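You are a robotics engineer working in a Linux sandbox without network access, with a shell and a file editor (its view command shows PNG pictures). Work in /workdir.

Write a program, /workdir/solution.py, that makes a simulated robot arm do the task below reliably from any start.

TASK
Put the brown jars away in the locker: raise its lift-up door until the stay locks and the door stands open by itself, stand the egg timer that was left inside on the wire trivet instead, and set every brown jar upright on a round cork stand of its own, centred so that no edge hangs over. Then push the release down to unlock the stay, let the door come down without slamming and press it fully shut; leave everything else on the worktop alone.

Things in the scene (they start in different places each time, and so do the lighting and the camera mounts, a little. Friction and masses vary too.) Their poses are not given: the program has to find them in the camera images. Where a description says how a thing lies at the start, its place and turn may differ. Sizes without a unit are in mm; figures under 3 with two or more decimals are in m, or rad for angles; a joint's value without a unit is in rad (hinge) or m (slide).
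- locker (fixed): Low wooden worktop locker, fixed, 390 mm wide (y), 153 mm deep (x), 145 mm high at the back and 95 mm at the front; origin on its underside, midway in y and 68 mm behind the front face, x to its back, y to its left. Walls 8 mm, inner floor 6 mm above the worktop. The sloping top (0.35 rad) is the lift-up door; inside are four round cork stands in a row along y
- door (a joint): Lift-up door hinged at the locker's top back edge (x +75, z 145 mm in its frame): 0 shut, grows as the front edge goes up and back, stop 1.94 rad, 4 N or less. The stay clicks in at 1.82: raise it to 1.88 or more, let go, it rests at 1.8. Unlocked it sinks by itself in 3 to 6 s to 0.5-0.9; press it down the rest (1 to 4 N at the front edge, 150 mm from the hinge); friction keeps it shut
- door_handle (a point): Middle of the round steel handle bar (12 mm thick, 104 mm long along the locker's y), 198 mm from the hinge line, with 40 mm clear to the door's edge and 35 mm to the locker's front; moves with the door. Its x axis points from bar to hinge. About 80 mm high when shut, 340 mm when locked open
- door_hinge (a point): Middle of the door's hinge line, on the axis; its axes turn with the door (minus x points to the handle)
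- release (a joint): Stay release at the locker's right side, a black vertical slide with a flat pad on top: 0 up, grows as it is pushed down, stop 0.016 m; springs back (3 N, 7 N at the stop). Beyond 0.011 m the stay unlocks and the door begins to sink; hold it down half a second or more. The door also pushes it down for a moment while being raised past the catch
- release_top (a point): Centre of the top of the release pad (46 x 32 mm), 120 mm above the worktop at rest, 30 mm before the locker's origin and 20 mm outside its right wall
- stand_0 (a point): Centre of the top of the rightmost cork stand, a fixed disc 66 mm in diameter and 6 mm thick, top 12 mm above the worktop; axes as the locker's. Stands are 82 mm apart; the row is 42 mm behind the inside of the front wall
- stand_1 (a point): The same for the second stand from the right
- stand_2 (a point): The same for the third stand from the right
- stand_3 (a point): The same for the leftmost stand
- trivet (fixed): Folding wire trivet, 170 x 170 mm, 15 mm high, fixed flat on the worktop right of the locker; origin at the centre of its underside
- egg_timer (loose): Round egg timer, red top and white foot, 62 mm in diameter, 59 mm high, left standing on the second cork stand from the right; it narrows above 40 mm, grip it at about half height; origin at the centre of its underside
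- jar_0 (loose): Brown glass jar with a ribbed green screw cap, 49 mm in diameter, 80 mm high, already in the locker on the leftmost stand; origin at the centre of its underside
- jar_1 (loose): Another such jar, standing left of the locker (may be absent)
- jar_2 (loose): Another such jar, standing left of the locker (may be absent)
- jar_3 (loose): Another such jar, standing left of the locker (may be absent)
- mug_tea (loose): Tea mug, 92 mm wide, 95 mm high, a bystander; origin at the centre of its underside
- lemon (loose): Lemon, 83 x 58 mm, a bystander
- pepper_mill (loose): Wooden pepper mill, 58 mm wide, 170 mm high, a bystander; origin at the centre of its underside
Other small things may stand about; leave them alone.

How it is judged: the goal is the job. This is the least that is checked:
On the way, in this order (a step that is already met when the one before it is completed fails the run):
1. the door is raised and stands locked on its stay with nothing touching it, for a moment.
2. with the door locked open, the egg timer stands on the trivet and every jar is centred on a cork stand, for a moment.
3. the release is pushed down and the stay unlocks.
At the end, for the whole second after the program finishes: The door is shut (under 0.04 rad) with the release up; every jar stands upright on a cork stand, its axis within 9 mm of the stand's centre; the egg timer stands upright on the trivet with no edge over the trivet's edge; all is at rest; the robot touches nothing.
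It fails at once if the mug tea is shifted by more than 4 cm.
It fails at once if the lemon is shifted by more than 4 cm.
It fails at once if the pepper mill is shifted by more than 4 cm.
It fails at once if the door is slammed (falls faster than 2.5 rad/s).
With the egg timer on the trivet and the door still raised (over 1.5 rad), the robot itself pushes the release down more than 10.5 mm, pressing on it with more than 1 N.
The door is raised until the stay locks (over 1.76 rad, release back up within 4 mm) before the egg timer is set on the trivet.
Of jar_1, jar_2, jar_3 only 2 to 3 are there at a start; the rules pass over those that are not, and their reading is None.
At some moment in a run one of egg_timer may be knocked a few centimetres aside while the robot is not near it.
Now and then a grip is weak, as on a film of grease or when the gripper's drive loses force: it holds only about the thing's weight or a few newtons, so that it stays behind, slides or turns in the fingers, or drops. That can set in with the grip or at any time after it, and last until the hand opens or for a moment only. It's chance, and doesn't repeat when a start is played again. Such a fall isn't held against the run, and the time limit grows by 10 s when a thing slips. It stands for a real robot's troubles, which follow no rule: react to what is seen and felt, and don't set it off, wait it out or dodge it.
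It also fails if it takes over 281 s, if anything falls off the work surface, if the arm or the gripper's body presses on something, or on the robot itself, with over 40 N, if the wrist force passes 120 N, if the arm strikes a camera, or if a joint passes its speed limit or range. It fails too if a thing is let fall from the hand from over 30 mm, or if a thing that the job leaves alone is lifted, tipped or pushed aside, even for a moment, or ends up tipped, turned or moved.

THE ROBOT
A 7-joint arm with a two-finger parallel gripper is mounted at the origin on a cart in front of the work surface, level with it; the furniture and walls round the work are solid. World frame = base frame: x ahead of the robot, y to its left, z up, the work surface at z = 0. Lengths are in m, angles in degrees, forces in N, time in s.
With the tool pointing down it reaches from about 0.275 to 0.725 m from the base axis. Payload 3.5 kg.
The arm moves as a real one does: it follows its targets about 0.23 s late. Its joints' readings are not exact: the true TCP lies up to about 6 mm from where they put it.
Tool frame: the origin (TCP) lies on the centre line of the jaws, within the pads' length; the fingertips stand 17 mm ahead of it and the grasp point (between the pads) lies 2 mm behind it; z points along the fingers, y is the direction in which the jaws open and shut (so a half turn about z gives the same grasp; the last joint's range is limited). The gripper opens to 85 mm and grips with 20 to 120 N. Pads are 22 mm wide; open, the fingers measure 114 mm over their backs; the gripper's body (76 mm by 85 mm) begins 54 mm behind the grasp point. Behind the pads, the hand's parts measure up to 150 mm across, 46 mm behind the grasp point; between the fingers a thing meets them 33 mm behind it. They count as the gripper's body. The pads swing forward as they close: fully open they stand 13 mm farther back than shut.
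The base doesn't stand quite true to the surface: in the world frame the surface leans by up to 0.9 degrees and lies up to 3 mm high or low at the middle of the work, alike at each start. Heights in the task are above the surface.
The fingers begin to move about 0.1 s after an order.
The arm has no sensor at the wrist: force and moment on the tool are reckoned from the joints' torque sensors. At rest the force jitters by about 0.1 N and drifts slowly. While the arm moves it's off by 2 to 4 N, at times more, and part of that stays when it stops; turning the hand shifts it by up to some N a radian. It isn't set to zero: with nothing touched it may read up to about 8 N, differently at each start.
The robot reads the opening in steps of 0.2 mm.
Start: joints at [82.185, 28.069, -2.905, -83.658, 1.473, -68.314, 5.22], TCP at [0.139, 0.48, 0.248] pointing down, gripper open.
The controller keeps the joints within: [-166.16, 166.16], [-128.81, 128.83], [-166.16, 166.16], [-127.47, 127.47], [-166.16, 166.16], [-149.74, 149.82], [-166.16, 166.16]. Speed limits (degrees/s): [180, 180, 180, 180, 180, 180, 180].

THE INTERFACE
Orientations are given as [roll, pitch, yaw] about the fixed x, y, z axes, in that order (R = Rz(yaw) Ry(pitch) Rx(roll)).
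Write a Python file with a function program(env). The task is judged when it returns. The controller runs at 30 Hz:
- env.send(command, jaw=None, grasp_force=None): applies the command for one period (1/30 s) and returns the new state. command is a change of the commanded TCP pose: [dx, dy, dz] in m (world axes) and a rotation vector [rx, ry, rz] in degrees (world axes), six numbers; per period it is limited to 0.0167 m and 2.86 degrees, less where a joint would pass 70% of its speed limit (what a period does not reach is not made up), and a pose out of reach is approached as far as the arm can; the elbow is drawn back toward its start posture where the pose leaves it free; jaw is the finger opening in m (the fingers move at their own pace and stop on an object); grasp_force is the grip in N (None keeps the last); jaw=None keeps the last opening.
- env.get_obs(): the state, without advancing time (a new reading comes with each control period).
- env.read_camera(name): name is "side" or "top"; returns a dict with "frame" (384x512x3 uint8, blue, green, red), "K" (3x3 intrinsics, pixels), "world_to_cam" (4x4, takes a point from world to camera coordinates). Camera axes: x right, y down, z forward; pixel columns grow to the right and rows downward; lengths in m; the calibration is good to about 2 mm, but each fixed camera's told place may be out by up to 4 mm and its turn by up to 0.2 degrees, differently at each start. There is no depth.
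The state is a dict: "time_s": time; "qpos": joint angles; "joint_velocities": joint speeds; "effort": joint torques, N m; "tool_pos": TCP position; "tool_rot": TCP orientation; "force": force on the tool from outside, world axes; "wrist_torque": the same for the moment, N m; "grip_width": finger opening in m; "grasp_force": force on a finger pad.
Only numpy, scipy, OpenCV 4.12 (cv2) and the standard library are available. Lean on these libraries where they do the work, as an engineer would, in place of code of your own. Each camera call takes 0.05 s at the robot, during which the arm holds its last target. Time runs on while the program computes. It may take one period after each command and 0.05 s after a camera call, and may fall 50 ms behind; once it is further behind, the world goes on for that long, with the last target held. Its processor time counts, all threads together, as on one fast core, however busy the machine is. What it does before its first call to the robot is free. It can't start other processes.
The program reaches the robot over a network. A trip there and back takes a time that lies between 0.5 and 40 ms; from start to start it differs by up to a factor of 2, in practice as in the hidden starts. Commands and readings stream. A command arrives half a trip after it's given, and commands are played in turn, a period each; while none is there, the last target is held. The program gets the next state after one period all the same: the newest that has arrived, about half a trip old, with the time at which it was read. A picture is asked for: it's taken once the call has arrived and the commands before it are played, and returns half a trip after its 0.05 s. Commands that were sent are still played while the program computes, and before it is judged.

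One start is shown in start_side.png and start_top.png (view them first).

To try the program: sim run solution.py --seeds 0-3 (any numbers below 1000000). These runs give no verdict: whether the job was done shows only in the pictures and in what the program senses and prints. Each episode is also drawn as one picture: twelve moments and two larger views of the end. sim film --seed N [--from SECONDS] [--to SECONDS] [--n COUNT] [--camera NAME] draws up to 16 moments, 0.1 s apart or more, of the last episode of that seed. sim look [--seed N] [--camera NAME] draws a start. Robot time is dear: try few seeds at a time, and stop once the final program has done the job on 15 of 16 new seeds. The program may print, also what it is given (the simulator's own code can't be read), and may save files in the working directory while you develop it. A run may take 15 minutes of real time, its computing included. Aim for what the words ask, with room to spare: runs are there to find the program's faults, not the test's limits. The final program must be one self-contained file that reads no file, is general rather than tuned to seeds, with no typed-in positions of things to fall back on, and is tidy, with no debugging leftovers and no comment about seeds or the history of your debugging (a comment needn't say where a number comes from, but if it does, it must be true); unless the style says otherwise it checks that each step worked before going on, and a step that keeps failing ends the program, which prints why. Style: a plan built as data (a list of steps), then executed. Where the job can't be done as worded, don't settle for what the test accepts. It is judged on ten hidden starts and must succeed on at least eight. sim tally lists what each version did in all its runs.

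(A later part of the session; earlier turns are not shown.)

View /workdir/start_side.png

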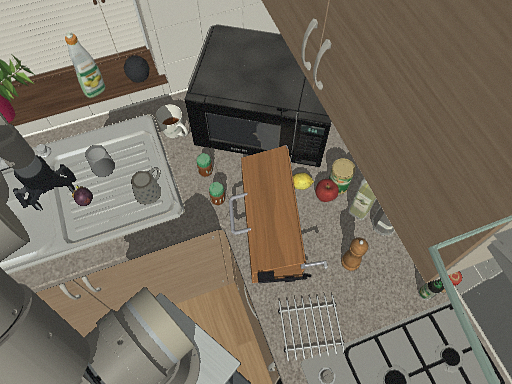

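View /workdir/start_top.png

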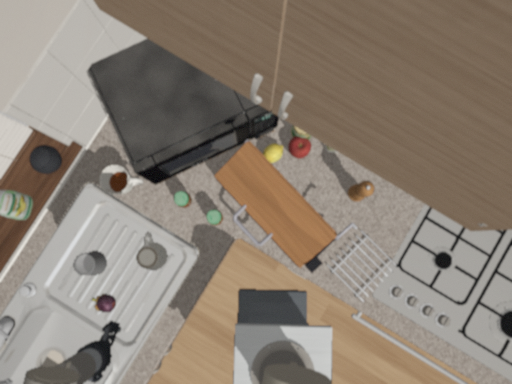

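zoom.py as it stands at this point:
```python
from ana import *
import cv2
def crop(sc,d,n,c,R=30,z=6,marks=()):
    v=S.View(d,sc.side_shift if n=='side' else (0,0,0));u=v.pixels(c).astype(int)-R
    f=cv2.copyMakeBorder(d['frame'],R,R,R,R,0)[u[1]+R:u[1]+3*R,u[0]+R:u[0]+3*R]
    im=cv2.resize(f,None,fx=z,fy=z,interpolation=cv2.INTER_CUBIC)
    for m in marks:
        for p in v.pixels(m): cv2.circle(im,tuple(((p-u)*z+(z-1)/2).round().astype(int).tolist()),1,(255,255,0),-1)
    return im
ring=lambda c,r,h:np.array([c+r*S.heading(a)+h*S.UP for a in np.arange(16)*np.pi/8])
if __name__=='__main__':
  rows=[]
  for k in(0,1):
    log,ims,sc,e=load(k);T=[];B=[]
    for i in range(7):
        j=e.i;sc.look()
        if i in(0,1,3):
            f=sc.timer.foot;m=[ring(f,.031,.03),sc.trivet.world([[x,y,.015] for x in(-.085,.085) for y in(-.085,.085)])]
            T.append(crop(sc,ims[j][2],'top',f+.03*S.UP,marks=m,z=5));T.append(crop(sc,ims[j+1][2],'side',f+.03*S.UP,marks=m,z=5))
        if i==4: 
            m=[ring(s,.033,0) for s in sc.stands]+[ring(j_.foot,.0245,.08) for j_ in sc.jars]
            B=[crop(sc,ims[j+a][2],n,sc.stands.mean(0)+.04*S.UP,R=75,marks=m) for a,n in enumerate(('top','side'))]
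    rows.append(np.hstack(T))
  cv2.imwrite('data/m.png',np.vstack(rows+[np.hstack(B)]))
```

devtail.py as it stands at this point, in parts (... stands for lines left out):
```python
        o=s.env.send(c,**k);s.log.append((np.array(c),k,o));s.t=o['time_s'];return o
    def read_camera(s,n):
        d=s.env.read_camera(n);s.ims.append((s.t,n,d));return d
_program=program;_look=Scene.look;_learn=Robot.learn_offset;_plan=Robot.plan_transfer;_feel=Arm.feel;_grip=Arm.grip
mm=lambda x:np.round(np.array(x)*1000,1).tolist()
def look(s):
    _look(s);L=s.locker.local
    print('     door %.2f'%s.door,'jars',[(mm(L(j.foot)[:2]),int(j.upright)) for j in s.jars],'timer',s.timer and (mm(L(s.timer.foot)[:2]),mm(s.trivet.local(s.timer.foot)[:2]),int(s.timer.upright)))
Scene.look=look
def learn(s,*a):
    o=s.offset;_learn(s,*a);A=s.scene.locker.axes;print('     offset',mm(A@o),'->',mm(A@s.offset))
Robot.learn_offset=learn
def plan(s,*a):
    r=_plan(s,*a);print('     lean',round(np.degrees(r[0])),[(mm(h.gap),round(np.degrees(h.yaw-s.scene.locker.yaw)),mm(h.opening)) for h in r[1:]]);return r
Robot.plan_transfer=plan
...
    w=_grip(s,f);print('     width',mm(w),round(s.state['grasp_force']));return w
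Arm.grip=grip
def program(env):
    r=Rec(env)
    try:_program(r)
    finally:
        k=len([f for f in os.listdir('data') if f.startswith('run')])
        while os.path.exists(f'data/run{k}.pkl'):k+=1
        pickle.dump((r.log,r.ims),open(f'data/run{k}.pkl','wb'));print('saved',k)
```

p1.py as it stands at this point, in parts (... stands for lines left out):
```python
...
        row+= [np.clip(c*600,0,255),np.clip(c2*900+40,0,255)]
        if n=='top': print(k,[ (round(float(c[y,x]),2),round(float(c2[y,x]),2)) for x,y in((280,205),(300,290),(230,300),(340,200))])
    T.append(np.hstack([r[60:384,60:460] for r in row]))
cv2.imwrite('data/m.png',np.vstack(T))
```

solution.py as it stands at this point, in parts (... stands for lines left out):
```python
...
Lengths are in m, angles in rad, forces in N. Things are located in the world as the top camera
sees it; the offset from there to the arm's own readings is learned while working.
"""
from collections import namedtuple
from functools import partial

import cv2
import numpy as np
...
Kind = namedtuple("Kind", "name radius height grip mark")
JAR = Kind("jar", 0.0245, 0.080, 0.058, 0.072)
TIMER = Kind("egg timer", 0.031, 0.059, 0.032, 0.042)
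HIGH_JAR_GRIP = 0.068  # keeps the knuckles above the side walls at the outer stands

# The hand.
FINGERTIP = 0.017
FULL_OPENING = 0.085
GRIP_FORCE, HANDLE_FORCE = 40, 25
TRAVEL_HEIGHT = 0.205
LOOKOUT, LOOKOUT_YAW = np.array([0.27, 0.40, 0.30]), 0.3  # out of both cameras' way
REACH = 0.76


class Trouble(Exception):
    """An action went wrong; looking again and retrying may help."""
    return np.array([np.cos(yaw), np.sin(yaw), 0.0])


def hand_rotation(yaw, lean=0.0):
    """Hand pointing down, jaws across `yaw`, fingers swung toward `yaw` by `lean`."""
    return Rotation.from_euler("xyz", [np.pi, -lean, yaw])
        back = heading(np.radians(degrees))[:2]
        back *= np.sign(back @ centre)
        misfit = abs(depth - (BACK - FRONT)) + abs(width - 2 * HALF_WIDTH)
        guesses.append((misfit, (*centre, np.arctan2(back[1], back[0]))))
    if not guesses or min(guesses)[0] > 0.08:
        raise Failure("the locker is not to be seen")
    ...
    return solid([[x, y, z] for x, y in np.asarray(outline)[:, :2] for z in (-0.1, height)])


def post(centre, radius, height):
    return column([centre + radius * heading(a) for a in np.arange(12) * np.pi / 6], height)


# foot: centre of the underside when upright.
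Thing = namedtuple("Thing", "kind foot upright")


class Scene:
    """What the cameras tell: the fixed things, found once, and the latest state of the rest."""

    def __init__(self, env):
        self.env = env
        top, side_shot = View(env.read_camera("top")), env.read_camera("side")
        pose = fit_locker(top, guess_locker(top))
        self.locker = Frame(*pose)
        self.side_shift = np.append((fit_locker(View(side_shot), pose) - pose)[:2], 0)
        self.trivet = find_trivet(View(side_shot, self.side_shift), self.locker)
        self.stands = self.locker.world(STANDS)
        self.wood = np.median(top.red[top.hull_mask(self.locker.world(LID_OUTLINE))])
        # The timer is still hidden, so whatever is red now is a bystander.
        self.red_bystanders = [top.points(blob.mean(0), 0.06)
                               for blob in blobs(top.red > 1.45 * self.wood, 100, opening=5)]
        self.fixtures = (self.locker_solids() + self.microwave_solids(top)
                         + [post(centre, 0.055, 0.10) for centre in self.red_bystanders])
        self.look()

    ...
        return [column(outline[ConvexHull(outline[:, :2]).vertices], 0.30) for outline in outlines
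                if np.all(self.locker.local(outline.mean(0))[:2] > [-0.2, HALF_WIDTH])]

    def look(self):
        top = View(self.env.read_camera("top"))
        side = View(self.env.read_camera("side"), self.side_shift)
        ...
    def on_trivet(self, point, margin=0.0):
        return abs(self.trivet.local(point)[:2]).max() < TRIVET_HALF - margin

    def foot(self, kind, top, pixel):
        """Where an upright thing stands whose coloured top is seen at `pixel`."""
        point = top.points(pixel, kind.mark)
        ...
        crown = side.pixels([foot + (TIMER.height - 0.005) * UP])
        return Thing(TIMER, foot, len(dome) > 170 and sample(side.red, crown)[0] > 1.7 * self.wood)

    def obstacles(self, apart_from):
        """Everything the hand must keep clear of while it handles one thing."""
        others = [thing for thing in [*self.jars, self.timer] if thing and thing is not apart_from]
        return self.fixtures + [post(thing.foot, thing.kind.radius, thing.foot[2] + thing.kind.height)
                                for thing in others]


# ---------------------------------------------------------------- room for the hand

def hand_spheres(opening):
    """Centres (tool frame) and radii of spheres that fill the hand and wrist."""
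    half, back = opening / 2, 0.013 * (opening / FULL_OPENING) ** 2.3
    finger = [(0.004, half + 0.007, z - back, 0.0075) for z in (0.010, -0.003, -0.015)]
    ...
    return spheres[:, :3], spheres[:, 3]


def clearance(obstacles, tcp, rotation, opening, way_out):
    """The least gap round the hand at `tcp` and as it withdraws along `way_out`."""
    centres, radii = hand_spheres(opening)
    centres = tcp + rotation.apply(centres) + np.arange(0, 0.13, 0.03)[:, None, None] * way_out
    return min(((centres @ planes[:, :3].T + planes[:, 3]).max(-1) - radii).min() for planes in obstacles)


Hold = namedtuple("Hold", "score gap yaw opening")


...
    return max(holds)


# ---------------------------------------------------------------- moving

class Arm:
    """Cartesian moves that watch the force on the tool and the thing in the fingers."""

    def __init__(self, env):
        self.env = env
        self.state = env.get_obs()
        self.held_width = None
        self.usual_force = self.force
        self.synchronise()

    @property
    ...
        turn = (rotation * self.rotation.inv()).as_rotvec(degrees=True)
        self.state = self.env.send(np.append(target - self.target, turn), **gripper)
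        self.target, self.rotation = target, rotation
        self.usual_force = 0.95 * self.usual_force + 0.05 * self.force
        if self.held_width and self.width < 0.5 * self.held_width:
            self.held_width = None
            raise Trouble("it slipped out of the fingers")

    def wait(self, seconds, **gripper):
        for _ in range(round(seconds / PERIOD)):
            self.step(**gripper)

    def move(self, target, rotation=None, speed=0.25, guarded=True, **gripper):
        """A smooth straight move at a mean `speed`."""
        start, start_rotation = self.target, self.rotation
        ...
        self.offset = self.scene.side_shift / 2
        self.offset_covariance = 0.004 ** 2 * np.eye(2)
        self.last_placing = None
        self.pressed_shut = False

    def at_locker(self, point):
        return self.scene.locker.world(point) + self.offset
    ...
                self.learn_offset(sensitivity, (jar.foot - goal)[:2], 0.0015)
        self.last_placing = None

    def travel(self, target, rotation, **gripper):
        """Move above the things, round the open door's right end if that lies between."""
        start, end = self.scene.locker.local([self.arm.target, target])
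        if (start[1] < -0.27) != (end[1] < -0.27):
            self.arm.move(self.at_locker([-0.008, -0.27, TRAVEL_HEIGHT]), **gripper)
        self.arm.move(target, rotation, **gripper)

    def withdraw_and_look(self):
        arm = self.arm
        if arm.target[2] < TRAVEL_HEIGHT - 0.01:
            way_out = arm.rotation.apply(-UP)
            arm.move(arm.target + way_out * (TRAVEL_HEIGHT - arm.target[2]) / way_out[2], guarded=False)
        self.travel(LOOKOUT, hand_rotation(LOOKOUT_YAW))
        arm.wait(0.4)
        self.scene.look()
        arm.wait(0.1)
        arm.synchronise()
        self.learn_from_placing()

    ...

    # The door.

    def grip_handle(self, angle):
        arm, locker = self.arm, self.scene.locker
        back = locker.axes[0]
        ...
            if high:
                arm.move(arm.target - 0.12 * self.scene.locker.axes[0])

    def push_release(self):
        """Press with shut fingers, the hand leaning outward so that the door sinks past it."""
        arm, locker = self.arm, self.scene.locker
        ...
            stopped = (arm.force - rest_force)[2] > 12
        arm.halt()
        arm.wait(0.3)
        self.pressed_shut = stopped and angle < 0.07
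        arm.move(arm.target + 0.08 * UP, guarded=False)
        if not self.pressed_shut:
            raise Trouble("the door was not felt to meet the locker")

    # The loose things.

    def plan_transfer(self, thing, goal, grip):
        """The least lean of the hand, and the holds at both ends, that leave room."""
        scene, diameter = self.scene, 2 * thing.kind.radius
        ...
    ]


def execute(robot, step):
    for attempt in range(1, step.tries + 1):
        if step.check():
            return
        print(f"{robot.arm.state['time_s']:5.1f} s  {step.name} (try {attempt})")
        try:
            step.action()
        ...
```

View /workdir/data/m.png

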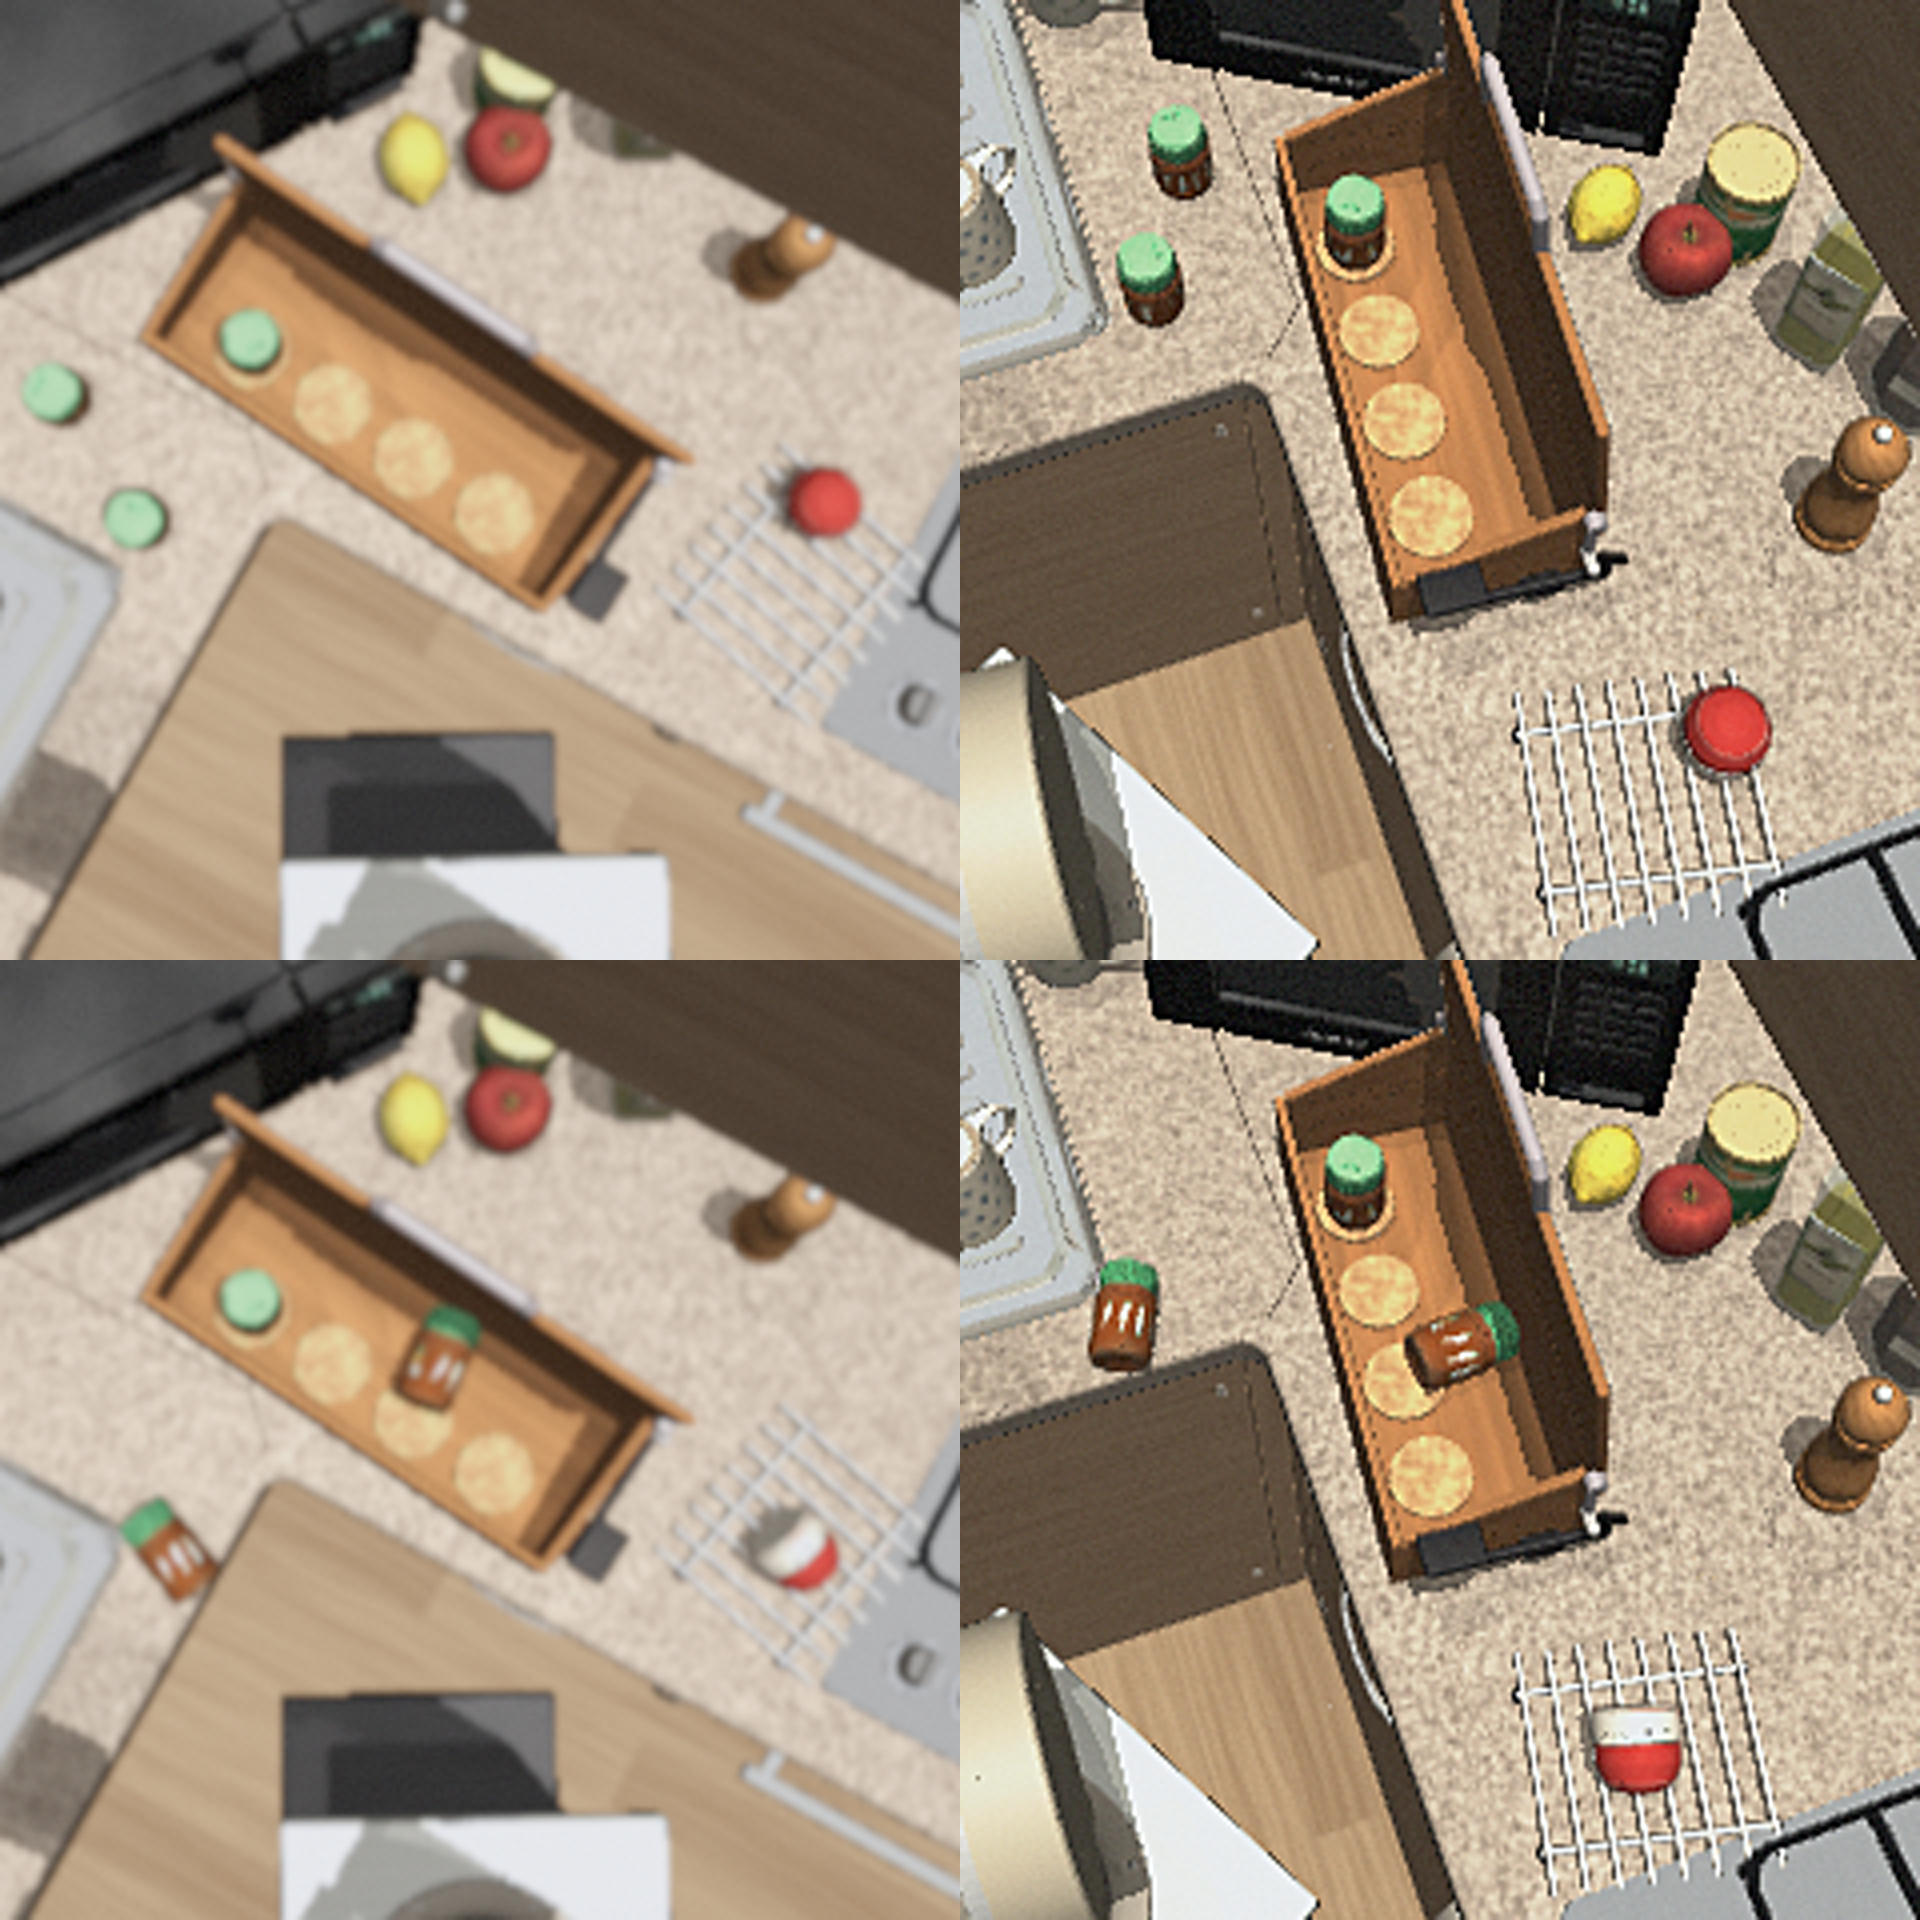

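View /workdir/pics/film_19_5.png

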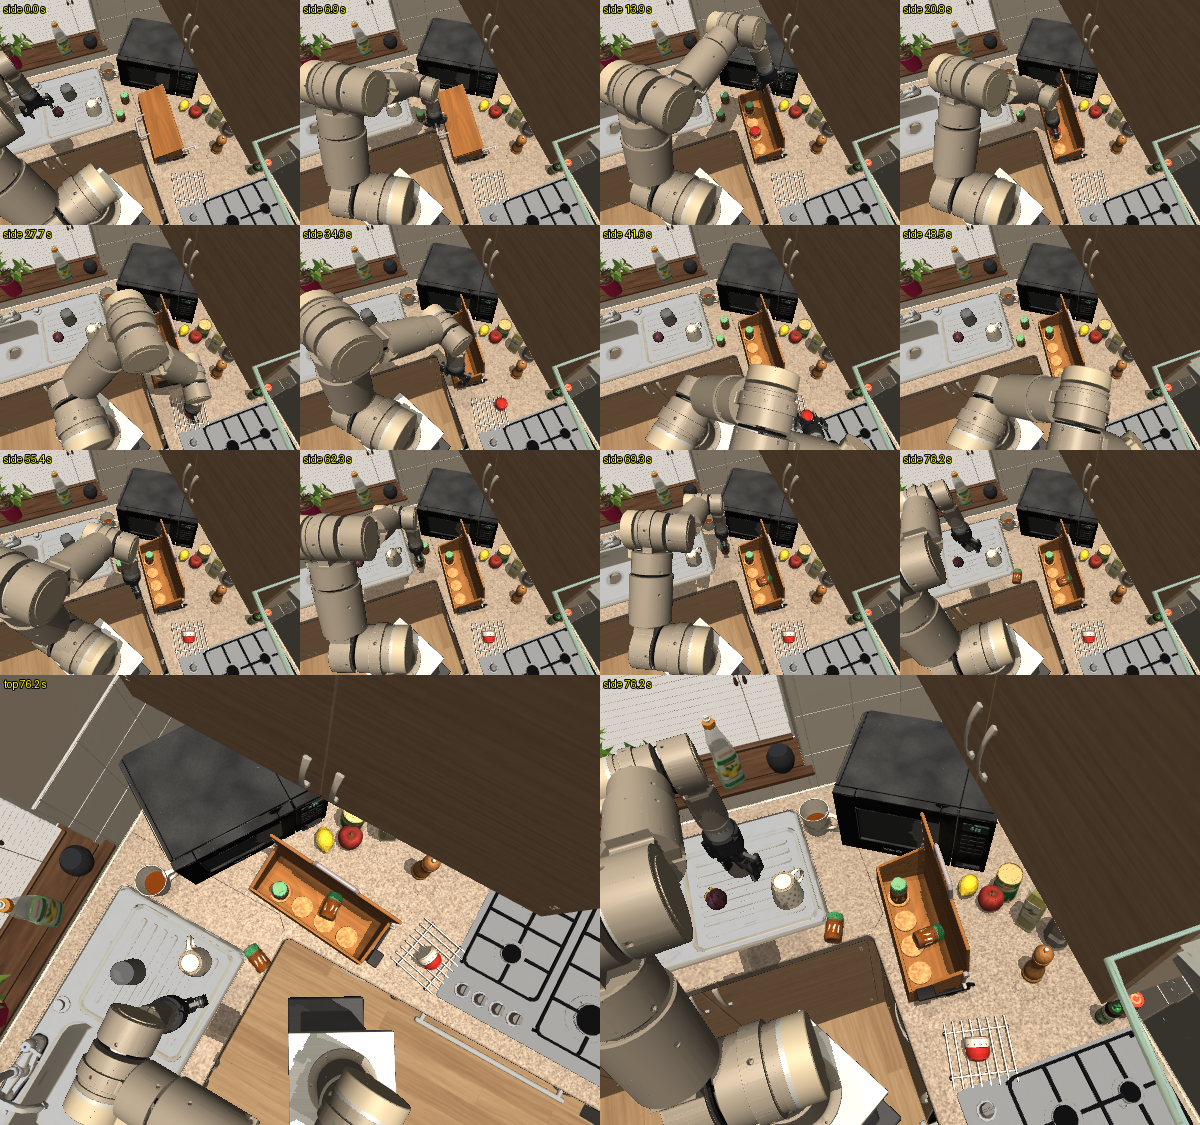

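```bash
cd /workdir; cp solution.py v1.py; python3 - <<'E'
s=open('solution.py').read()
def rep(a,b):
    global s
    assert s.count(a)==1,a
    s=s.replace(a,b)
def span(a,b,new):
    global s
    assert s.count(a)==1,a
    i=s.index(a);j=s.index(b,i);s=s[:i]+new+s[j:]

rep("from functools import partial\n","")
rep("HIGH_JAR_GRIP = 0.068  # keeps the knuckles above the side walls at the outer stands\n",
"""HIGH_JAR_GRIP = 0.068  # keeps the knuckles above the side walls at the outer stands
CENTRED = 0.005  # a jar's edge reaches its stand's at 0.0085
""")
rep("def hand_rotation(",'''def bearing(vector):
    return np.arctan2(vector[1], vector[0])


def wrap(angle):
    return (angle + np.pi) % (2 * np.pi) - np.pi


def hand_rotation(''')
rep("np.arctan2(back[1], back[0])","bearing(back)")
span("def post(","class Scene:",'''def post(centre, radius, height):
    return column([centre + radius * heading(a) for a in np.arange(12) * np.pi / 6], height)


class Thing(namedtuple("Thing", "kind foot axis")):
    """A jar or the timer: the centre of its underside and the direction from there to its top."""

    @property
    def upright(self):
        return self.axis[2] > 0.5

    @property
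    def middle(self):
        return self.foot + self.axis * self.kind.height / 2

    def solid(self):
        radius, height = self.kind.radius, self.kind.height
        if self.upright:
            return post(self.foot, radius, self.foot[2] + height)
        return column([self.foot + along * self.axis + aside * np.cross(UP, self.axis)
                       for along in (0, height) for aside in (-radius, radius)], self.foot[2] + radius)


''')
rep("""        self.trivet = find_trivet(View(side_shot, self.side_shift), self.locker)
""","""        side = View(side_shot, self.side_shift)
        self.trivet = find_trivet(side, self.locker)
""")
rep("self.microwave_solids(top)\n","self.microwave_solids(top) + self.hob_solids(side)\n")
rep("    def look(self):",'''    def hob_solids(self, side):
        """The hob's black pan supports reach up beside the trivet."""
        cell = 0.02
        spots = side.points(np.argwhere(side.light < 0.3 * np.median(side.light))[:, ::-1], 0.04)
        near = (abs(self.trivet.local(spots)[:, :2]).max(1) < 0.13) & (self.locker.local(spots)[:, 1] < -0.28)
        cells, counts = np.unique(np.round(spots[near] / cell), axis=0, return_counts=True)
        return [post(centre, 0.6 * cell, 0.05) for centre in cells[counts > 5] * cell]

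    def look(self):''')
span("    def foot(self, kind","    def obstacles(",'''    def ground(self, point):
        return STAND_TOP if self.inside(point) else TRIVET_TOP if self.on_trivet(point) else 0.0

    def standing(self, kind, top, pixel):
        """The upright thing whose coloured top is seen at `pixel`."""
        ground = self.ground(top.points(pixel, kind.mark))
        return Thing(kind, top.points(pixel, ground + kind.mark) - kind.mark * UP, UP)

    def lying(self, kind, views, pixel, like_body):
        """The fallen thing whose coloured top is seen at `pixel`; its body shows which way it points."""
        top = views[0]
        mark = top.points(pixel, self.ground(top.points(pixel, kind.radius)) + kind.radius)
        body = np.array([[-along, aside, 0] for along in np.linspace(0.018, kind.mark - 0.004, 10)
                         for aside in np.linspace(-0.9, 0.9, 9) * kind.radius])
        yaws = np.radians(np.arange(0, 360, 3))
        bodies = np.array([Frame(*mark[:2], yaw).world(body) for yaw in yaws]) + mark[2] * UP
        scores = sum(sample(like_body(view), view.pixels(bodies)).mean(1) for view in views)
        weights = np.maximum(scores - scores.max() + 0.2 * np.ptp(scores), 0)
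        axis = heading(bearing([weights @ np.cos(yaws), weights @ np.sin(yaws)]))
        return Thing(kind, mark - (kind.mark - 0.002) * axis, axis)

    def find_jars(self, top, side):
        def like_glass(view):  # brown, or the white of its label, and neither wood nor worktop
            return np.clip(view.red / self.wood - 1.1, 0, 0.3) + 0.3 * ((view.warm < 0.01) & (view.red > -0.01))

        jars = []
        for cap in blobs(top.green > 0.3 * self.wood, 30):
            jar = self.standing(JAR, top, cap.mean(0))
            if np.hypot(*jar.foot[:2]) > REACH or self.locker.local(jar.foot)[0] > BACK:
                continue
            if len(cap) < 125 or sample(side.green, side.pixels([jar.foot + JAR.mark * UP]))[0] < 0.3 * self.wood:
                jar = self.lying(JAR, (top, side), cap.mean(0), like_glass)
            jars.append(jar)
        return jars

    def find_timer(self, top, side):
        domes = [blob for blob in blobs(top.red > 2 * self.wood, 30, opening=3)
                 if all(distance(top.points(blob.mean(0), 0.06), other) > 0.05 for other in self.red_bystanders)]
        if not domes:
            return None
        dome = max(domes, key=len)
        if len(dome) < 160:
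            return self.lying(TIMER, (top, side), dome.mean(0), lambda view: -view.warm)
        return self.standing(TIMER, top, dome.mean(0))

''')
span("        others = [thing for thing","\n\n\n# ---------------------------------------------------------------- room",
'''        return self.fixtures + [thing.solid() for thing in [*self.jars, self.timer]
                                if thing and thing is not apart_from]''')
span('Hold = namedtuple(','\n\n# ---------------------------------------------------------------- moving','''class Hold(namedtuple("Hold", "tcp yaw lean opening")):
    """A pose of the hand round a thing, and how far the jaws open there."""

    @property
    def rotation(self):
        return hand_rotation(self.yaw, self.lean)

    def pick_gap(self, obstacles):
        return clearance(obstacles, self.tcp, self.rotation, self.opening, self.rotation.apply(-UP))

    def place_gap(self, obstacles):
        return clearance(obstacles, self.tcp, self.rotation, self.opening, UP)


def openings_for(kind):
    return min(2 * kind.radius + 0.026, FULL_OPENING), 2 * kind.radius + 0.014


def plan_transfer(scene, thing, goal, grip):
    """Holds to pick an upright thing and stand it at `goal`, with no more lean than room demands."""
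    obstacles = scene.obstacles(apart_from=thing)
    yaws = scene.locker.yaw + np.radians(np.arange(-60, 120, 10))

    def roomiest(foot, lean, openings, gap_of):
        enough = 0.006 if scene.inside(foot) else 0.025
        holds = [Hold(foot + grip * UP, yaw, lean, opening) for yaw in yaws for opening in openings]
        return max(holds, key=lambda hold: min(gap_of(hold, obstacles), enough) + 0.3 * hold.opening
                   - 0.002 * abs(hold.yaw - scene.locker.yaw))

    options = []
    for lean in np.radians([0, 5, 10, 15, 20]):
        pick = roomiest(thing.foot, lean, openings_for(thing.kind), Hold.pick_gap)
        place = roomiest(goal, lean, [2 * thing.kind.radius + 0.009], Hold.place_gap)
        options.append((min(pick.pick_gap(obstacles), place.place_gap(obstacles)), pick, place))
        if options[-1][0] > 0.004:
            break
    return max(options, key=lambda option: option[0])


def upending_hold(thing):
    """A hold at 45 degrees from a fallen thing's top end: half a turn of the hand then stands it up."""
    yaw, lean = bearing(-thing.axis), np.pi / 4
    tcp = thing.foot + thing.kind.grip * thing.axis + hand_rotation(yaw, lean).apply(-0.004 * UP)
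    return Hold(tcp, yaw, lean, openings_for(thing.kind)[0])


def plan_laying(scene, thing, laid):
    """Holds to pick a fallen thing, across or end to end, and lay it as nearly like `laid` as the wrist allows."""
    obstacles = scene.obstacles(apart_from=thing)
    turn = wrap(bearing(laid.axis) - bearing(thing.axis))
    across, end_to_end = openings_for(thing.kind), [FULL_OPENING]
    options = []
    for quarter, openings, doubt in [(0, across, 0), (2, across, 0), (1, end_to_end, 0.004), (3, end_to_end, 0.004)]:
        yaw = wrap(bearing(thing.axis) + quarter * np.pi / 2)
        if abs(yaw - bearing(thing.middle)) > WRIST_RANGE:
            continue
        new_yaw = np.clip(yaw + turn, *(bearing(laid.middle) + np.array([-WRIST_RANGE, WRIST_RANGE])))
        for lean in np.radians(np.arange(-25, 26, 5)):
            for opening in openings:
                pick = Hold(thing.middle + 0.004 * UP, yaw, lean, opening)
                place = Hold(laid.middle + 0.004 * UP, new_yaw, lean, opening)
                gap = min(pick.pick_gap(obstacles), place.place_gap(obstacles))
                score = min(gap, 0.008) + 0.1 * opening - doubt - 0.003 * (abs(lean) + abs(yaw + turn - new_yaw))
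                options.append((score, gap, pick, place))
    return max(options, key=lambda option: option[0])[1:]
''')
rep("REACH = 0.76\n","REACH = 0.76\nWRIST_RANGE = np.radians(140)  # usable turn of the hand either way from the arm's own bearing\n")
rep("self.usual_force = 0.95 * self.usual_force + 0.05 * self.force","self.usual_force = self.usual_force + 0.05 * np.clip(self.force - self.usual_force, -5, 5)")
rep("""            raise Trouble("it slipped out of the fingers")
""","""            raise Trouble("it slipped out of the fingers")
        self.weak_periods = self.weak_periods + 1 if self.state["grasp_force"] < GRIP_FORCE / 4 else 0
""")
rep("        self.held_width = None\n        self.usual_force","        self.held_width = None\n        self.weak_periods = 0\n        self.usual_force")
span("    def move(self","    def halt(",'''    def move(self, target, rotation=None, guarded=True, lifting=False, **gripper):
        """A smooth straight move. If `guarded` it stops at a bump, if `lifting` when the grip weakens."""
        start, start_rotation = self.target, self.rotation
        turn = np.zeros(3) if rotation is None else (rotation * start_rotation.inv()).as_rotvec()
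        length = np.linalg.norm(target - start)
        seconds = max(length / 0.25, np.linalg.norm(turn) / 0.7, 2.3 * np.sqrt(length), 0.2)
        for share in (1 - np.cos(np.linspace(0, np.pi, round(seconds / PERIOD) + 1)[1:])) / 2:
            self.step(start + share * (target - start), Rotation.from_rotvec(share * turn) * start_rotation, **gripper)
            if guarded and np.linalg.norm(self.force - self.usual_force) > 20:
                self.halt()
                raise Trouble("the hand bumped into something")
            if lifting and self.weak_periods >= 2:
                self.halt()
                raise Trouble("the grip went weak")

''')
span("    def travel(self","        if arm.target[2] < TRAVEL",'''    def travel(self, target, rotation, **gripper):
        """Move above the things, round the open door's right end if that lies between."""
        start, end = self.scene.locker.local([self.arm.target, target])
        beyond = min(start, end, key=lambda point: point[1])
        if beyond[1] < -0.22 < max(start[1], end[1]):
            corners = [(-0.008, -0.29)] + ([(beyond[0], -0.30)] if beyond[1] > -0.30 else [])
            for x, y in corners if end[1] < start[1] else corners[::-1]:
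                self.arm.move(self.at_locker([x, y, TRAVEL_HEIGHT]), **gripper)
        self.arm.move(target, rotation, **gripper)

    def withdraw_and_look(self):
        arm = self.arm
        if arm.held_width:
            raise Failure("the thing in the fingers could not be set down")
''')
rep("""            arm.move(arm.target + way_out * (TRAVEL_HEIGHT - arm.target[2]) / way_out[2], guarded=False)
""","""            arm.move(arm.target + way_out * (TRAVEL_HEIGHT - arm.target[2]) / way_out[2], guarded=False)
        if arm.rotation.apply(-UP)[2] < 0.95:
            arm.move(arm.target, hand_rotation(bearing(arm.rotation.apply([0, -1, 0])) - np.pi / 2))
""")
span("    def grip_handle(","    def push_release(",'''    def grip_handle(self):
        """Take the shut door's handle from above; return the force read before touching it."""
        arm, locker = self.arm, self.scene.locker
        back = locker.axes[0]
        bar = self.at_locker(door_point(0, HANDLE_RADIUS))
        arm.move(bar * [1, 1, 0] + TRAVEL_HEIGHT * UP, hand_rotation(locker.yaw + np.pi / 2), jaw=0.040)
        arm.move(bar + 0.035 * UP)
        if arm.feel(bar, 0.025, 8, arm.rest()):
            # Seen from above the bar is nearer one finger, so the next try goes to the other side of it.
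            self.offset = self.offset + self.handle_search.pop(0) * back
            raise Trouble("a finger landed on the handle or the door")
        rest_force = arm.rest()
        width = arm.grip(HANDLE_FORCE)
        if not 0.008 < width < 0.016:
            raise Trouble(f"the fingers closed to {width * 1000:.0f} mm instead of on the handle")
        for _ in range(20):  # give way until the hand is centred on the bar
            arm.step(arm.target + back * np.clip((arm.force - rest_force) @ back, -15, 15) * 0.001 * PERIOD)
        self.learn_offset(back[None, :2], np.array([(bar - arm.position) @ back]), 0.0015)
        arm.held_width = width
        return rest_force

    def swing_door_up(self, rest_force):
        """Follow the handle's arc to near the door's stop, giving way across the arc."""
        arm, locker = self.arm, self.scene.locker
        angle, speed = 0.0, 0.0
        drift = arm.target - locker.world(door_point(0, HANDLE_RADIUS))
        while angle < DOOR_RAISED:
            speed = min(speed + 0.6 * PERIOD, 0.4, 0.1 + 1.5 * max(DOOR_LOCKED - angle, 0))
            angle += speed * PERIOD
            force, tangent = arm.force - rest_force, door_normal(angle) @ locker.axes
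            across = force - (force @ tangent) * tangent
            drift = drift + np.clip(across - np.clip(across, -3, 3), -20, 20) * 0.0006 * PERIOD
            # The hand leans toward the robot as it rises, away from the wall cupboard.
            lean = Rotation.from_rotvec(-0.14 * angle * locker.axes[1])
            arm.step(locker.world(door_point(angle, HANDLE_RADIUS)) + drift,
                     lean * hand_rotation(locker.yaw + np.pi / 2))
            if -force @ tangent > (14 if angle > DOOR_LOCKED + 0.07 else 25):
                arm.halt()
                break
        arm.wait(0.3)

    def raise_door(self):
        arm = self.arm
        if not self.door_known_shut:  # only then is the handle's place known well enough
            self.press_door()
            arm.move(arm.target * [1, 1, 0] + TRAVEL_HEIGHT * UP)
        try:
            rest_force = self.grip_handle()
            self.door_known_shut = False
            self.swing_door_up(rest_force)
        finally:
            high = arm.target[2] > 0.3
            arm.let_go(0.07 if high else 0.04)
            arm.move(arm.target + arm.rotation.apply(-0.06 * UP), guarded=False)
            if high:
                arm.move(arm.target - 0.12 * self.scene.locker.axes[0])

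''')
rep("""            # Seen from above the bar is nearer one finger, so the next try goes to the other side of it.
            self.offset = self.offset + self.handle_search.pop(0) * back
""","""            self.offset = self.offset + next(self.handle_search) * back
""")
rep("        self.pressed_shut = False\n","        self.handle_search = cycle([0.008, -0.016, 0.008])\n        self.door_known_shut = True\n")
rep("from collections import namedtuple\n","from collections import namedtuple\nfrom itertools import cycle\n")
rep("self.pressed_shut = stopped and angle < 0.07","self.door_known_shut = stopped and angle < 0.08")
rep("if not self.pressed_shut:","if not self.door_known_shut:")
span("    def plan_transfer(self","def execute(",'''    def pick_up(self, kind, hold):
        arm = self.arm
        tcp, way_out = hold.tcp + self.offset, hold.rotation.apply(-UP)
        above = tcp + way_out * min((TRAVEL_HEIGHT - tcp[2]) / way_out[2], 0.19)
        self.travel(above * [1, 1, 0] + TRAVEL_HEIGHT * UP, hand_rotation(hold.yaw), jaw=hold.opening)
        arm.move(above, hold.rotation)
        arm.move(tcp + 0.042 * way_out)
        if arm.feel(tcp, 0.025, 7, arm.rest()) and (arm.position - tcp) @ way_out > 0.009:
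            raise Trouble(f"a finger landed on the {kind.name} or beside it")
        arm.wait(0.2)
        width = arm.grip(GRIP_FORCE)
        if not 2 * kind.radius - 0.010 < width < max(2 * kind.radius, kind.height) + 0.004:
            arm.let_go(hold.opening)
            raise Trouble(f"the fingers closed to {width * 1000:.0f} mm instead of on the {kind.name}")
        arm.held_width = width
        arm.move(above, guarded=False, lifting=True)

    def set_down(self, tcp, rotation, opening):
        """Lower the thing until it is felt to stand, allowing for its having slid in the fingers."""
        arm = self.arm
        tcp = tcp + self.offset
        if distance(arm.target, tcp) > 0.01 or (rotation * arm.rotation.inv()).magnitude() > 0.02:
            if arm.target[2] < TRAVEL_HEIGHT - 0.01:
                arm.move(arm.target * [1, 1, 0] + TRAVEL_HEIGHT * UP, guarded=False)
            self.travel(tcp * [1, 1, 0] + TRAVEL_HEIGHT * UP, rotation)
            arm.wait(0.15)
        arm.move(tcp + min(0.036, arm.target[2] - tcp[2]) * UP)
        rest_force = arm.rest()
        if arm.target[2] < tcp[2] + 0.008 or not arm.feel(tcp + 0.008 * UP, 0.022, 6, rest_force):
            arm.feel(tcp - 0.012 * UP, 0.012, 6, rest_force)
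        arm.wait(0.2)
        arm.let_go(opening)
        arm.move(arm.target * [1, 1, 0] + TRAVEL_HEIGHT * UP, guarded=False)

    @contextmanager
    def holding(self, kind, hold):
        """Pick a thing up, and put it back if trouble comes while it is still in the fingers."""
        try:
            self.pick_up(kind, hold)
            yield
        except Trouble:
            if self.arm.held_width:
                self.set_down(hold.tcp, hold.rotation, hold.opening)
            raise

    def carry(self, kind, gap, pick, place):
        if gap < -0.003:
            raise Trouble(f"there is no room for the hand round the {kind.name}")
        with self.holding(kind, pick):
            self.set_down(place.tcp, place.rotation, place.opening)

    def stand_up(self, thing, spots, swing):
        """One move toward standing a fallen thing up.

        That takes a free spot, with the thing's top pointing `swing` away from the arm's bearing
        so that the leaning hand has room and is within reach. It is first laid so if need be.
        """
        arm, kind = self.arm, thing.kind
        obstacles = self.scene.obstacles(apart_from=thing)
        hold = upending_hold(thing)
        if (min(distance(thing.middle, spot) for spot in spots) < 0.04 and hold.pick_gap(obstacles) > 0.004
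                and abs(wrap(bearing(thing.axis) - bearing(thing.middle) - swing)) < 0.55):
            with self.holding(kind, hold):
                half_turn = -np.sign(arm.state["qpos"][6]) * np.pi
                for _ in range(2):
                    arm.move(arm.target, arm.rotation * Rotation.from_rotvec(half_turn / 2 * UP))
                foot = thing.middle - kind.radius * UP
                self.set_down(foot + (kind.grip + 0.003) * UP, arm.rotation, hold.opening)
            arm.move(arm.target, hand_rotation(hold.yaw - half_turn / 2))
            return
        axes = [(spot, heading(bearing(spot) + swing + extra)) for spot in spots for extra in (0, -0.25, 0.25)]
        layings = [Thing(kind, spot + kind.radius * UP - axis * kind.height / 2, axis) for spot, axis in axes]
        laid = max(layings, key=lambda laid: min(upending_hold(laid).pick_gap(obstacles), 0.03,
                                                 gap_round(obstacles, laid.middle, kind.height / 2 + 0.005)))
        self.carry(kind, *plan_laying(self.scene, thing, laid))

    def move_timer(self):
        timer, goal = self.scene.timer, self.scene.trivet.world(TRIVET_TOP * UP)
        if timer is None:
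            raise Trouble("the egg timer is not to be seen")
        if timer.upright:
            self.carry(TIMER, *plan_transfer(self.scene, timer, goal, TIMER.grip))
        else:
            self.stand_up(timer, [goal], np.radians(-100))

    def next_jar(self):
        """The upright jar to move next and the number of its stand, or None if there is no such pair."""
        scene = self.scene
        stowed = self.stowed_jars()
        loose = [jar for jar in scene.jars if jar.upright and all(jar is not other for other in stowed)]
        pairs = [(jar, stand) for jar in loose for stand in (3, 2, 1, 0)
                 if gap_round(scene.obstacles(apart_from=jar), scene.stands[stand] + 0.02 * UP, JAR.radius) > 0.006]
        return min(pairs, key=lambda pair: distance(pair[0].foot, scene.stands[pair[1]])
                   - (1 if scene.inside(pair[0].foot) else 0.1 * pair[1]), default=None)

    def stow_jar(self):
        scene = self.scene
        fallen = [jar for jar in scene.jars if not jar.upright]
        if pair := self.next_jar():
            jar, stand = pair
            goal = scene.stands[stand]
            gap, pick, place = plan_transfer(scene, jar, goal, HIGH_JAR_GRIP if stand in (0, 3) else JAR.grip)
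            self.carry(JAR, gap, pick, place)
            # The jaws centre the jar one way; the other way it keeps the error made in picking it up.
            self.last_placing = goal, np.eye(2) - np.outer(heading(place.yaw)[:2], heading(pick.yaw)[:2])
        elif fallen:
            before_locker = scene.locker.world([[x, y, 0] for y in (0.12, 0.15, 0.09) for x in (-0.15, -0.18)])
            jar = min(fallen, key=lambda jar: distance(jar.middle, before_locker[0]))
            self.stand_up(jar, before_locker, np.radians(110))
        else:
            raise Trouble("a jar is missing, or no stand is free for it")

    # The checks.

    def door_is_locked(self):
        return self.scene.door > DOOR_LOCKED - 0.1

    def door_is_released(self):
        return self.scene.door < 1.4

    def door_is_shut(self):
        return self.door_known_shut and self.scene.door < 0.15

    def timer_is_on_trivet(self):
        timer = self.scene.timer
        return bool(timer and timer.upright and self.scene.on_trivet(timer.foot, TIMER.radius + 0.015))

    def stowed_jars(self):
        return [jar for jar in self.scene.jars
                if jar.upright and min(distance(jar.foot, stand) for stand in self.scene.stands) < CENTRED]


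# ---------------------------------------------------------------- the plan

# needs: a step that has to hold before each try of this one.
Step = namedtuple("Step", "name action check tries needs", defaults=[None])


def build_plan(robot):
    outside = len(robot.scene.jars)
    if not 1 <= outside < len(STANDS):
        raise Failure(f"{outside} jars are seen beside the locker")
    door_up = Step("raise the door until the stay locks", robot.raise_door, robot.door_is_locked, 4)
    timer = Step("stand the egg timer on the trivet", robot.move_timer, robot.timer_is_on_trivet, 6, door_up)
    jars = [Step(f"have {count} jars centred on stands", robot.stow_jar,
                 lambda count=count: len(robot.stowed_jars()) >= count, 7, door_up)
            for count in range(2, outside + 2)]
    return [
        door_up,
        timer,
        *jars,
        timer,  # it may have been knocked aside meanwhile
        jars[-1],
        Step("push the release", robot.push_release, robot.door_is_released, 3),
        Step("press the door shut", robot.press_door, robot.door_is_shut, 3),
        timer._replace(needs=None),
    ]


''')
rep("from itertools","from contextlib import contextmanager\nfrom itertools")
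rep("""        print(f"{robot.arm.state""","""        if step.needs:
            execute(robot, step.needs)
        print(f"{robot.arm.state""")
rep('''def clearance(obstacles''','''def gap_round(obstacles, centres, radii):
    """The least gap between some spheres and the obstacles."""
    return min(((centres @ planes[:, :3].T + planes[:, 3]).max(-1) - radii).min() for planes in obstacles)


def clearance(obstacles''')
rep('''    centres = tcp + rotation.apply(centres) + np.arange(0, 0.13, 0.03)[:, None, None] * way_out
    return min(((centres @ planes[:, :3].T + planes[:, 3]).max(-1) - radii).min() for planes in obstacles)
''','''    path = tcp + np.arange(0, 0.13, 0.03)[:, None, None] * way_out
    return gap_round(obstacles, path + rotation.apply(centres), radii)
''')
rep('''        arm.wait(0.4)
        self.scene.look()
        arm.wait(0.1)
''','''        arm.wait(0.4)
        self.scene.look()
        arm.wait(0.1)
''')
open('solution.py','w').write(s)
t=open('devtail.py').read()
t=t.replace("_plan=Robot.plan_transfer","_plan=Robot.carry")
i=t.index("def plan(s");j=t.index("def feel")
t=t[:i]+'''def plan(s,k,g,*h):
    print('     gap',mm(g),[(round(np.degrees(x.yaw-s.scene.locker.yaw)),round(np.degrees(x.lean)),mm(x.opening)) for x in h]);_plan(s,k,g,*h)
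Robot.carry=plan
'''+t[j:]
t=t.replace("int(j.upright))","1 if j.upright else 'lying %d'%np.degrees(bearing(j.axis)))").replace("int(s.timer.upright))","1 if s.timer.upright else 'lying %d'%np.degrees(bearing(s.timer.axis)))")
t=t.replace("r=Rec(env)","import time;w=time.time();r=Rec(env)").replace("print('saved',k)","print('saved',k,'wall',round(time.time()-w))")
open('devtail.py','w').write(t)
E
cat > off2.py <<'E'
from zoom import *
import time
mm=lambda x:np.round(np.array(x)*1000).astype(int).tolist()
for k in (0,1,2):
    log,ims,sc,e=load(k);print('fixtures',len(sc.fixtures),sc.wood)
    while e.i<len(ims):
        j=e.i;sc.look();top=S.View(ims[j][2])
        print(sc.door,[(len(b)) for b in S.blobs(top.green>.3*sc.wood,30) if b[:,0].mean()>130],[(len(b)) for b in S.blobs(top.red>2*sc.wood,30,3)],[int(x.upright) for x in sc.jars],sc.timer and sc.timer.upright)
        if k==0 and j==10:
            t=time.process_time();print(S.plan_transfer(sc,sc.timer,sc.trivet.world([0,0,.015]),.032),time.process_time()-t)
T=[];B=[]
for th in sc.jars+[sc.timer]:
    if th.upright: continue
    sd=np.cross(S.UP,th.axis);m=[np.array([th.foot+a*th.axis+b*sd for a in np.linspace(0,th.kind.height,8) for b in(-th.kind.radius,th.kind.radius)])]
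    T.append(crop(sc,ims[j][2],'top',th.middle,marks=m,z=8));B.append(crop(sc,ims[j+1][2],'side',th.middle,marks=m,z=8))
    r=S.Robot.__new__(S.Robot);r.scene=sc;r.arm=None
    def carry(k,g,p,q):print(k.name,mm(g),[(mm(sc.locker.local(h.tcp)),np.degrees([h.yaw,h.lean]),h.opening) for h in(p,q)])
    r.carry=carry;t=time.process_time()
    try:
        if th.kind is S.JAR:r.stand_up(th,sc.locker.world([[x,y,0] for y in (0.12,0.15,0.09) for x in (-0.15,-0.18)]),np.radians(110))
        else:r.stand_up(th,[sc.trivet.world([0,0,.015])],np.radians(-100))
    except AttributeError as ex:print('upend')
    print(np.degrees(S.bearing(th.axis)),time.process_time()-t)
cv2.imwrite('data/m.png',np.vstack([np.hstack(T),np.hstack(B)]))
E
python3 off2.py
```

View /workdir/data/m.png

```text
fixtures 10 0.10883278
1.8599999999999999 [171, 176, 177, 176] [282, 223] [1, 1, 1, 1] True
1.8599999999999999 [171, 177, 177, 176] [282, 220] [1, 1, 1, 1] True
1.8599999999999999 [171, 176, 166, 175] [280, 219] [1, 1, 1, 1] True
1.8599999999999999 [170, 176, 168, 172] [280, 233] [1, 1, 1, 1] True
(np.float64(0.059999953148727636), Hold(tcp=array([ 0.4, -0.3,  0. ]), yaw=np.float64(-0.7635017239616815), lean=np.float64(0.0), opening=0.085), Hold(tcp=array([ 0.4, -0.3,  0. ]), yaw=np.float64(-0.7635017239616815), lean=np.float64(0.0), opening=0.071)) 0.07101973099999981
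1.8599999999999999 [170, 165, 171, 172] [283, 235] [1, 1, 1, 1] True
1.8599999999999999 [170, 167, 172, 171] [281, 221] [1, 1, 1, 1] True
0.87 [] [282, 221] [] True
0.84 [] [283, 221] [] True
0.84 [] [282, 220] [] True
0.0 [] [283, 221] [] True
fixtures 10 0.12687159
1.8299999999999998 [166, 175, 172, 168] [200, 206] [1, 1, 1, 1] True
1.8299999999999998 [166, 174, 172, 168] [211, 197] [1, 1, 1, 1] True
1.8299999999999998 [166, 174, 163, 172] [203, 200] [1, 1, 1, 1] True
1.8299999999999998 [166, 175, 162, 167] [199, 203] [1, 1, 1, 1] True
1.8299999999999998 [166, 174, 162, 158] [209, 204] [1, 1, 1, 1] True
1.8299999999999998 [166, 162, 158, 165] [212, 202] [1, 1, 1, 1] True
0.87 [] [227, 201] [] True
0.84 [] [223, 202] [] True
0.84 [] [213, 205] [] True
0.0 [] [211, 204] [] True
fixtures 10 0.11190965
1.8599999999999999 [151, 158, 161] [273, 196] [1, 1, 1] True
1.8599999999999999 [152, 159, 162] [276, 205] [1, 1, 1] True
1.8599999999999999 [152, 158, 162] [276, 47] [1, 1, 1] False
1.8599999999999999 [152, 82, 158] [273, 46] [1, 0, 1] False
1.8599999999999999 [152, 83, 88] [276, 46] [1, 0, 0] False
1.8599999999999999 [152, 82, 87] [275, 47] [1, 0, 0] False
jar 12 [([36, -29, 40], array([-27.9,  15. ]), 0.075), ([-150, 150, 29], array([125.5,  15. ]), 0.075)]
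-27.903457917711684 0.13294187800000046
jar 40 [([-241, 105, 28], array([122.8,   0. ]), 0.075), ([-150, 120, 29], array([-41.6,   0. ]), 0.075)]
-57.241895408955564 0.16860044499999916
upend
-137.85401068923525 0.009285064000000176
```

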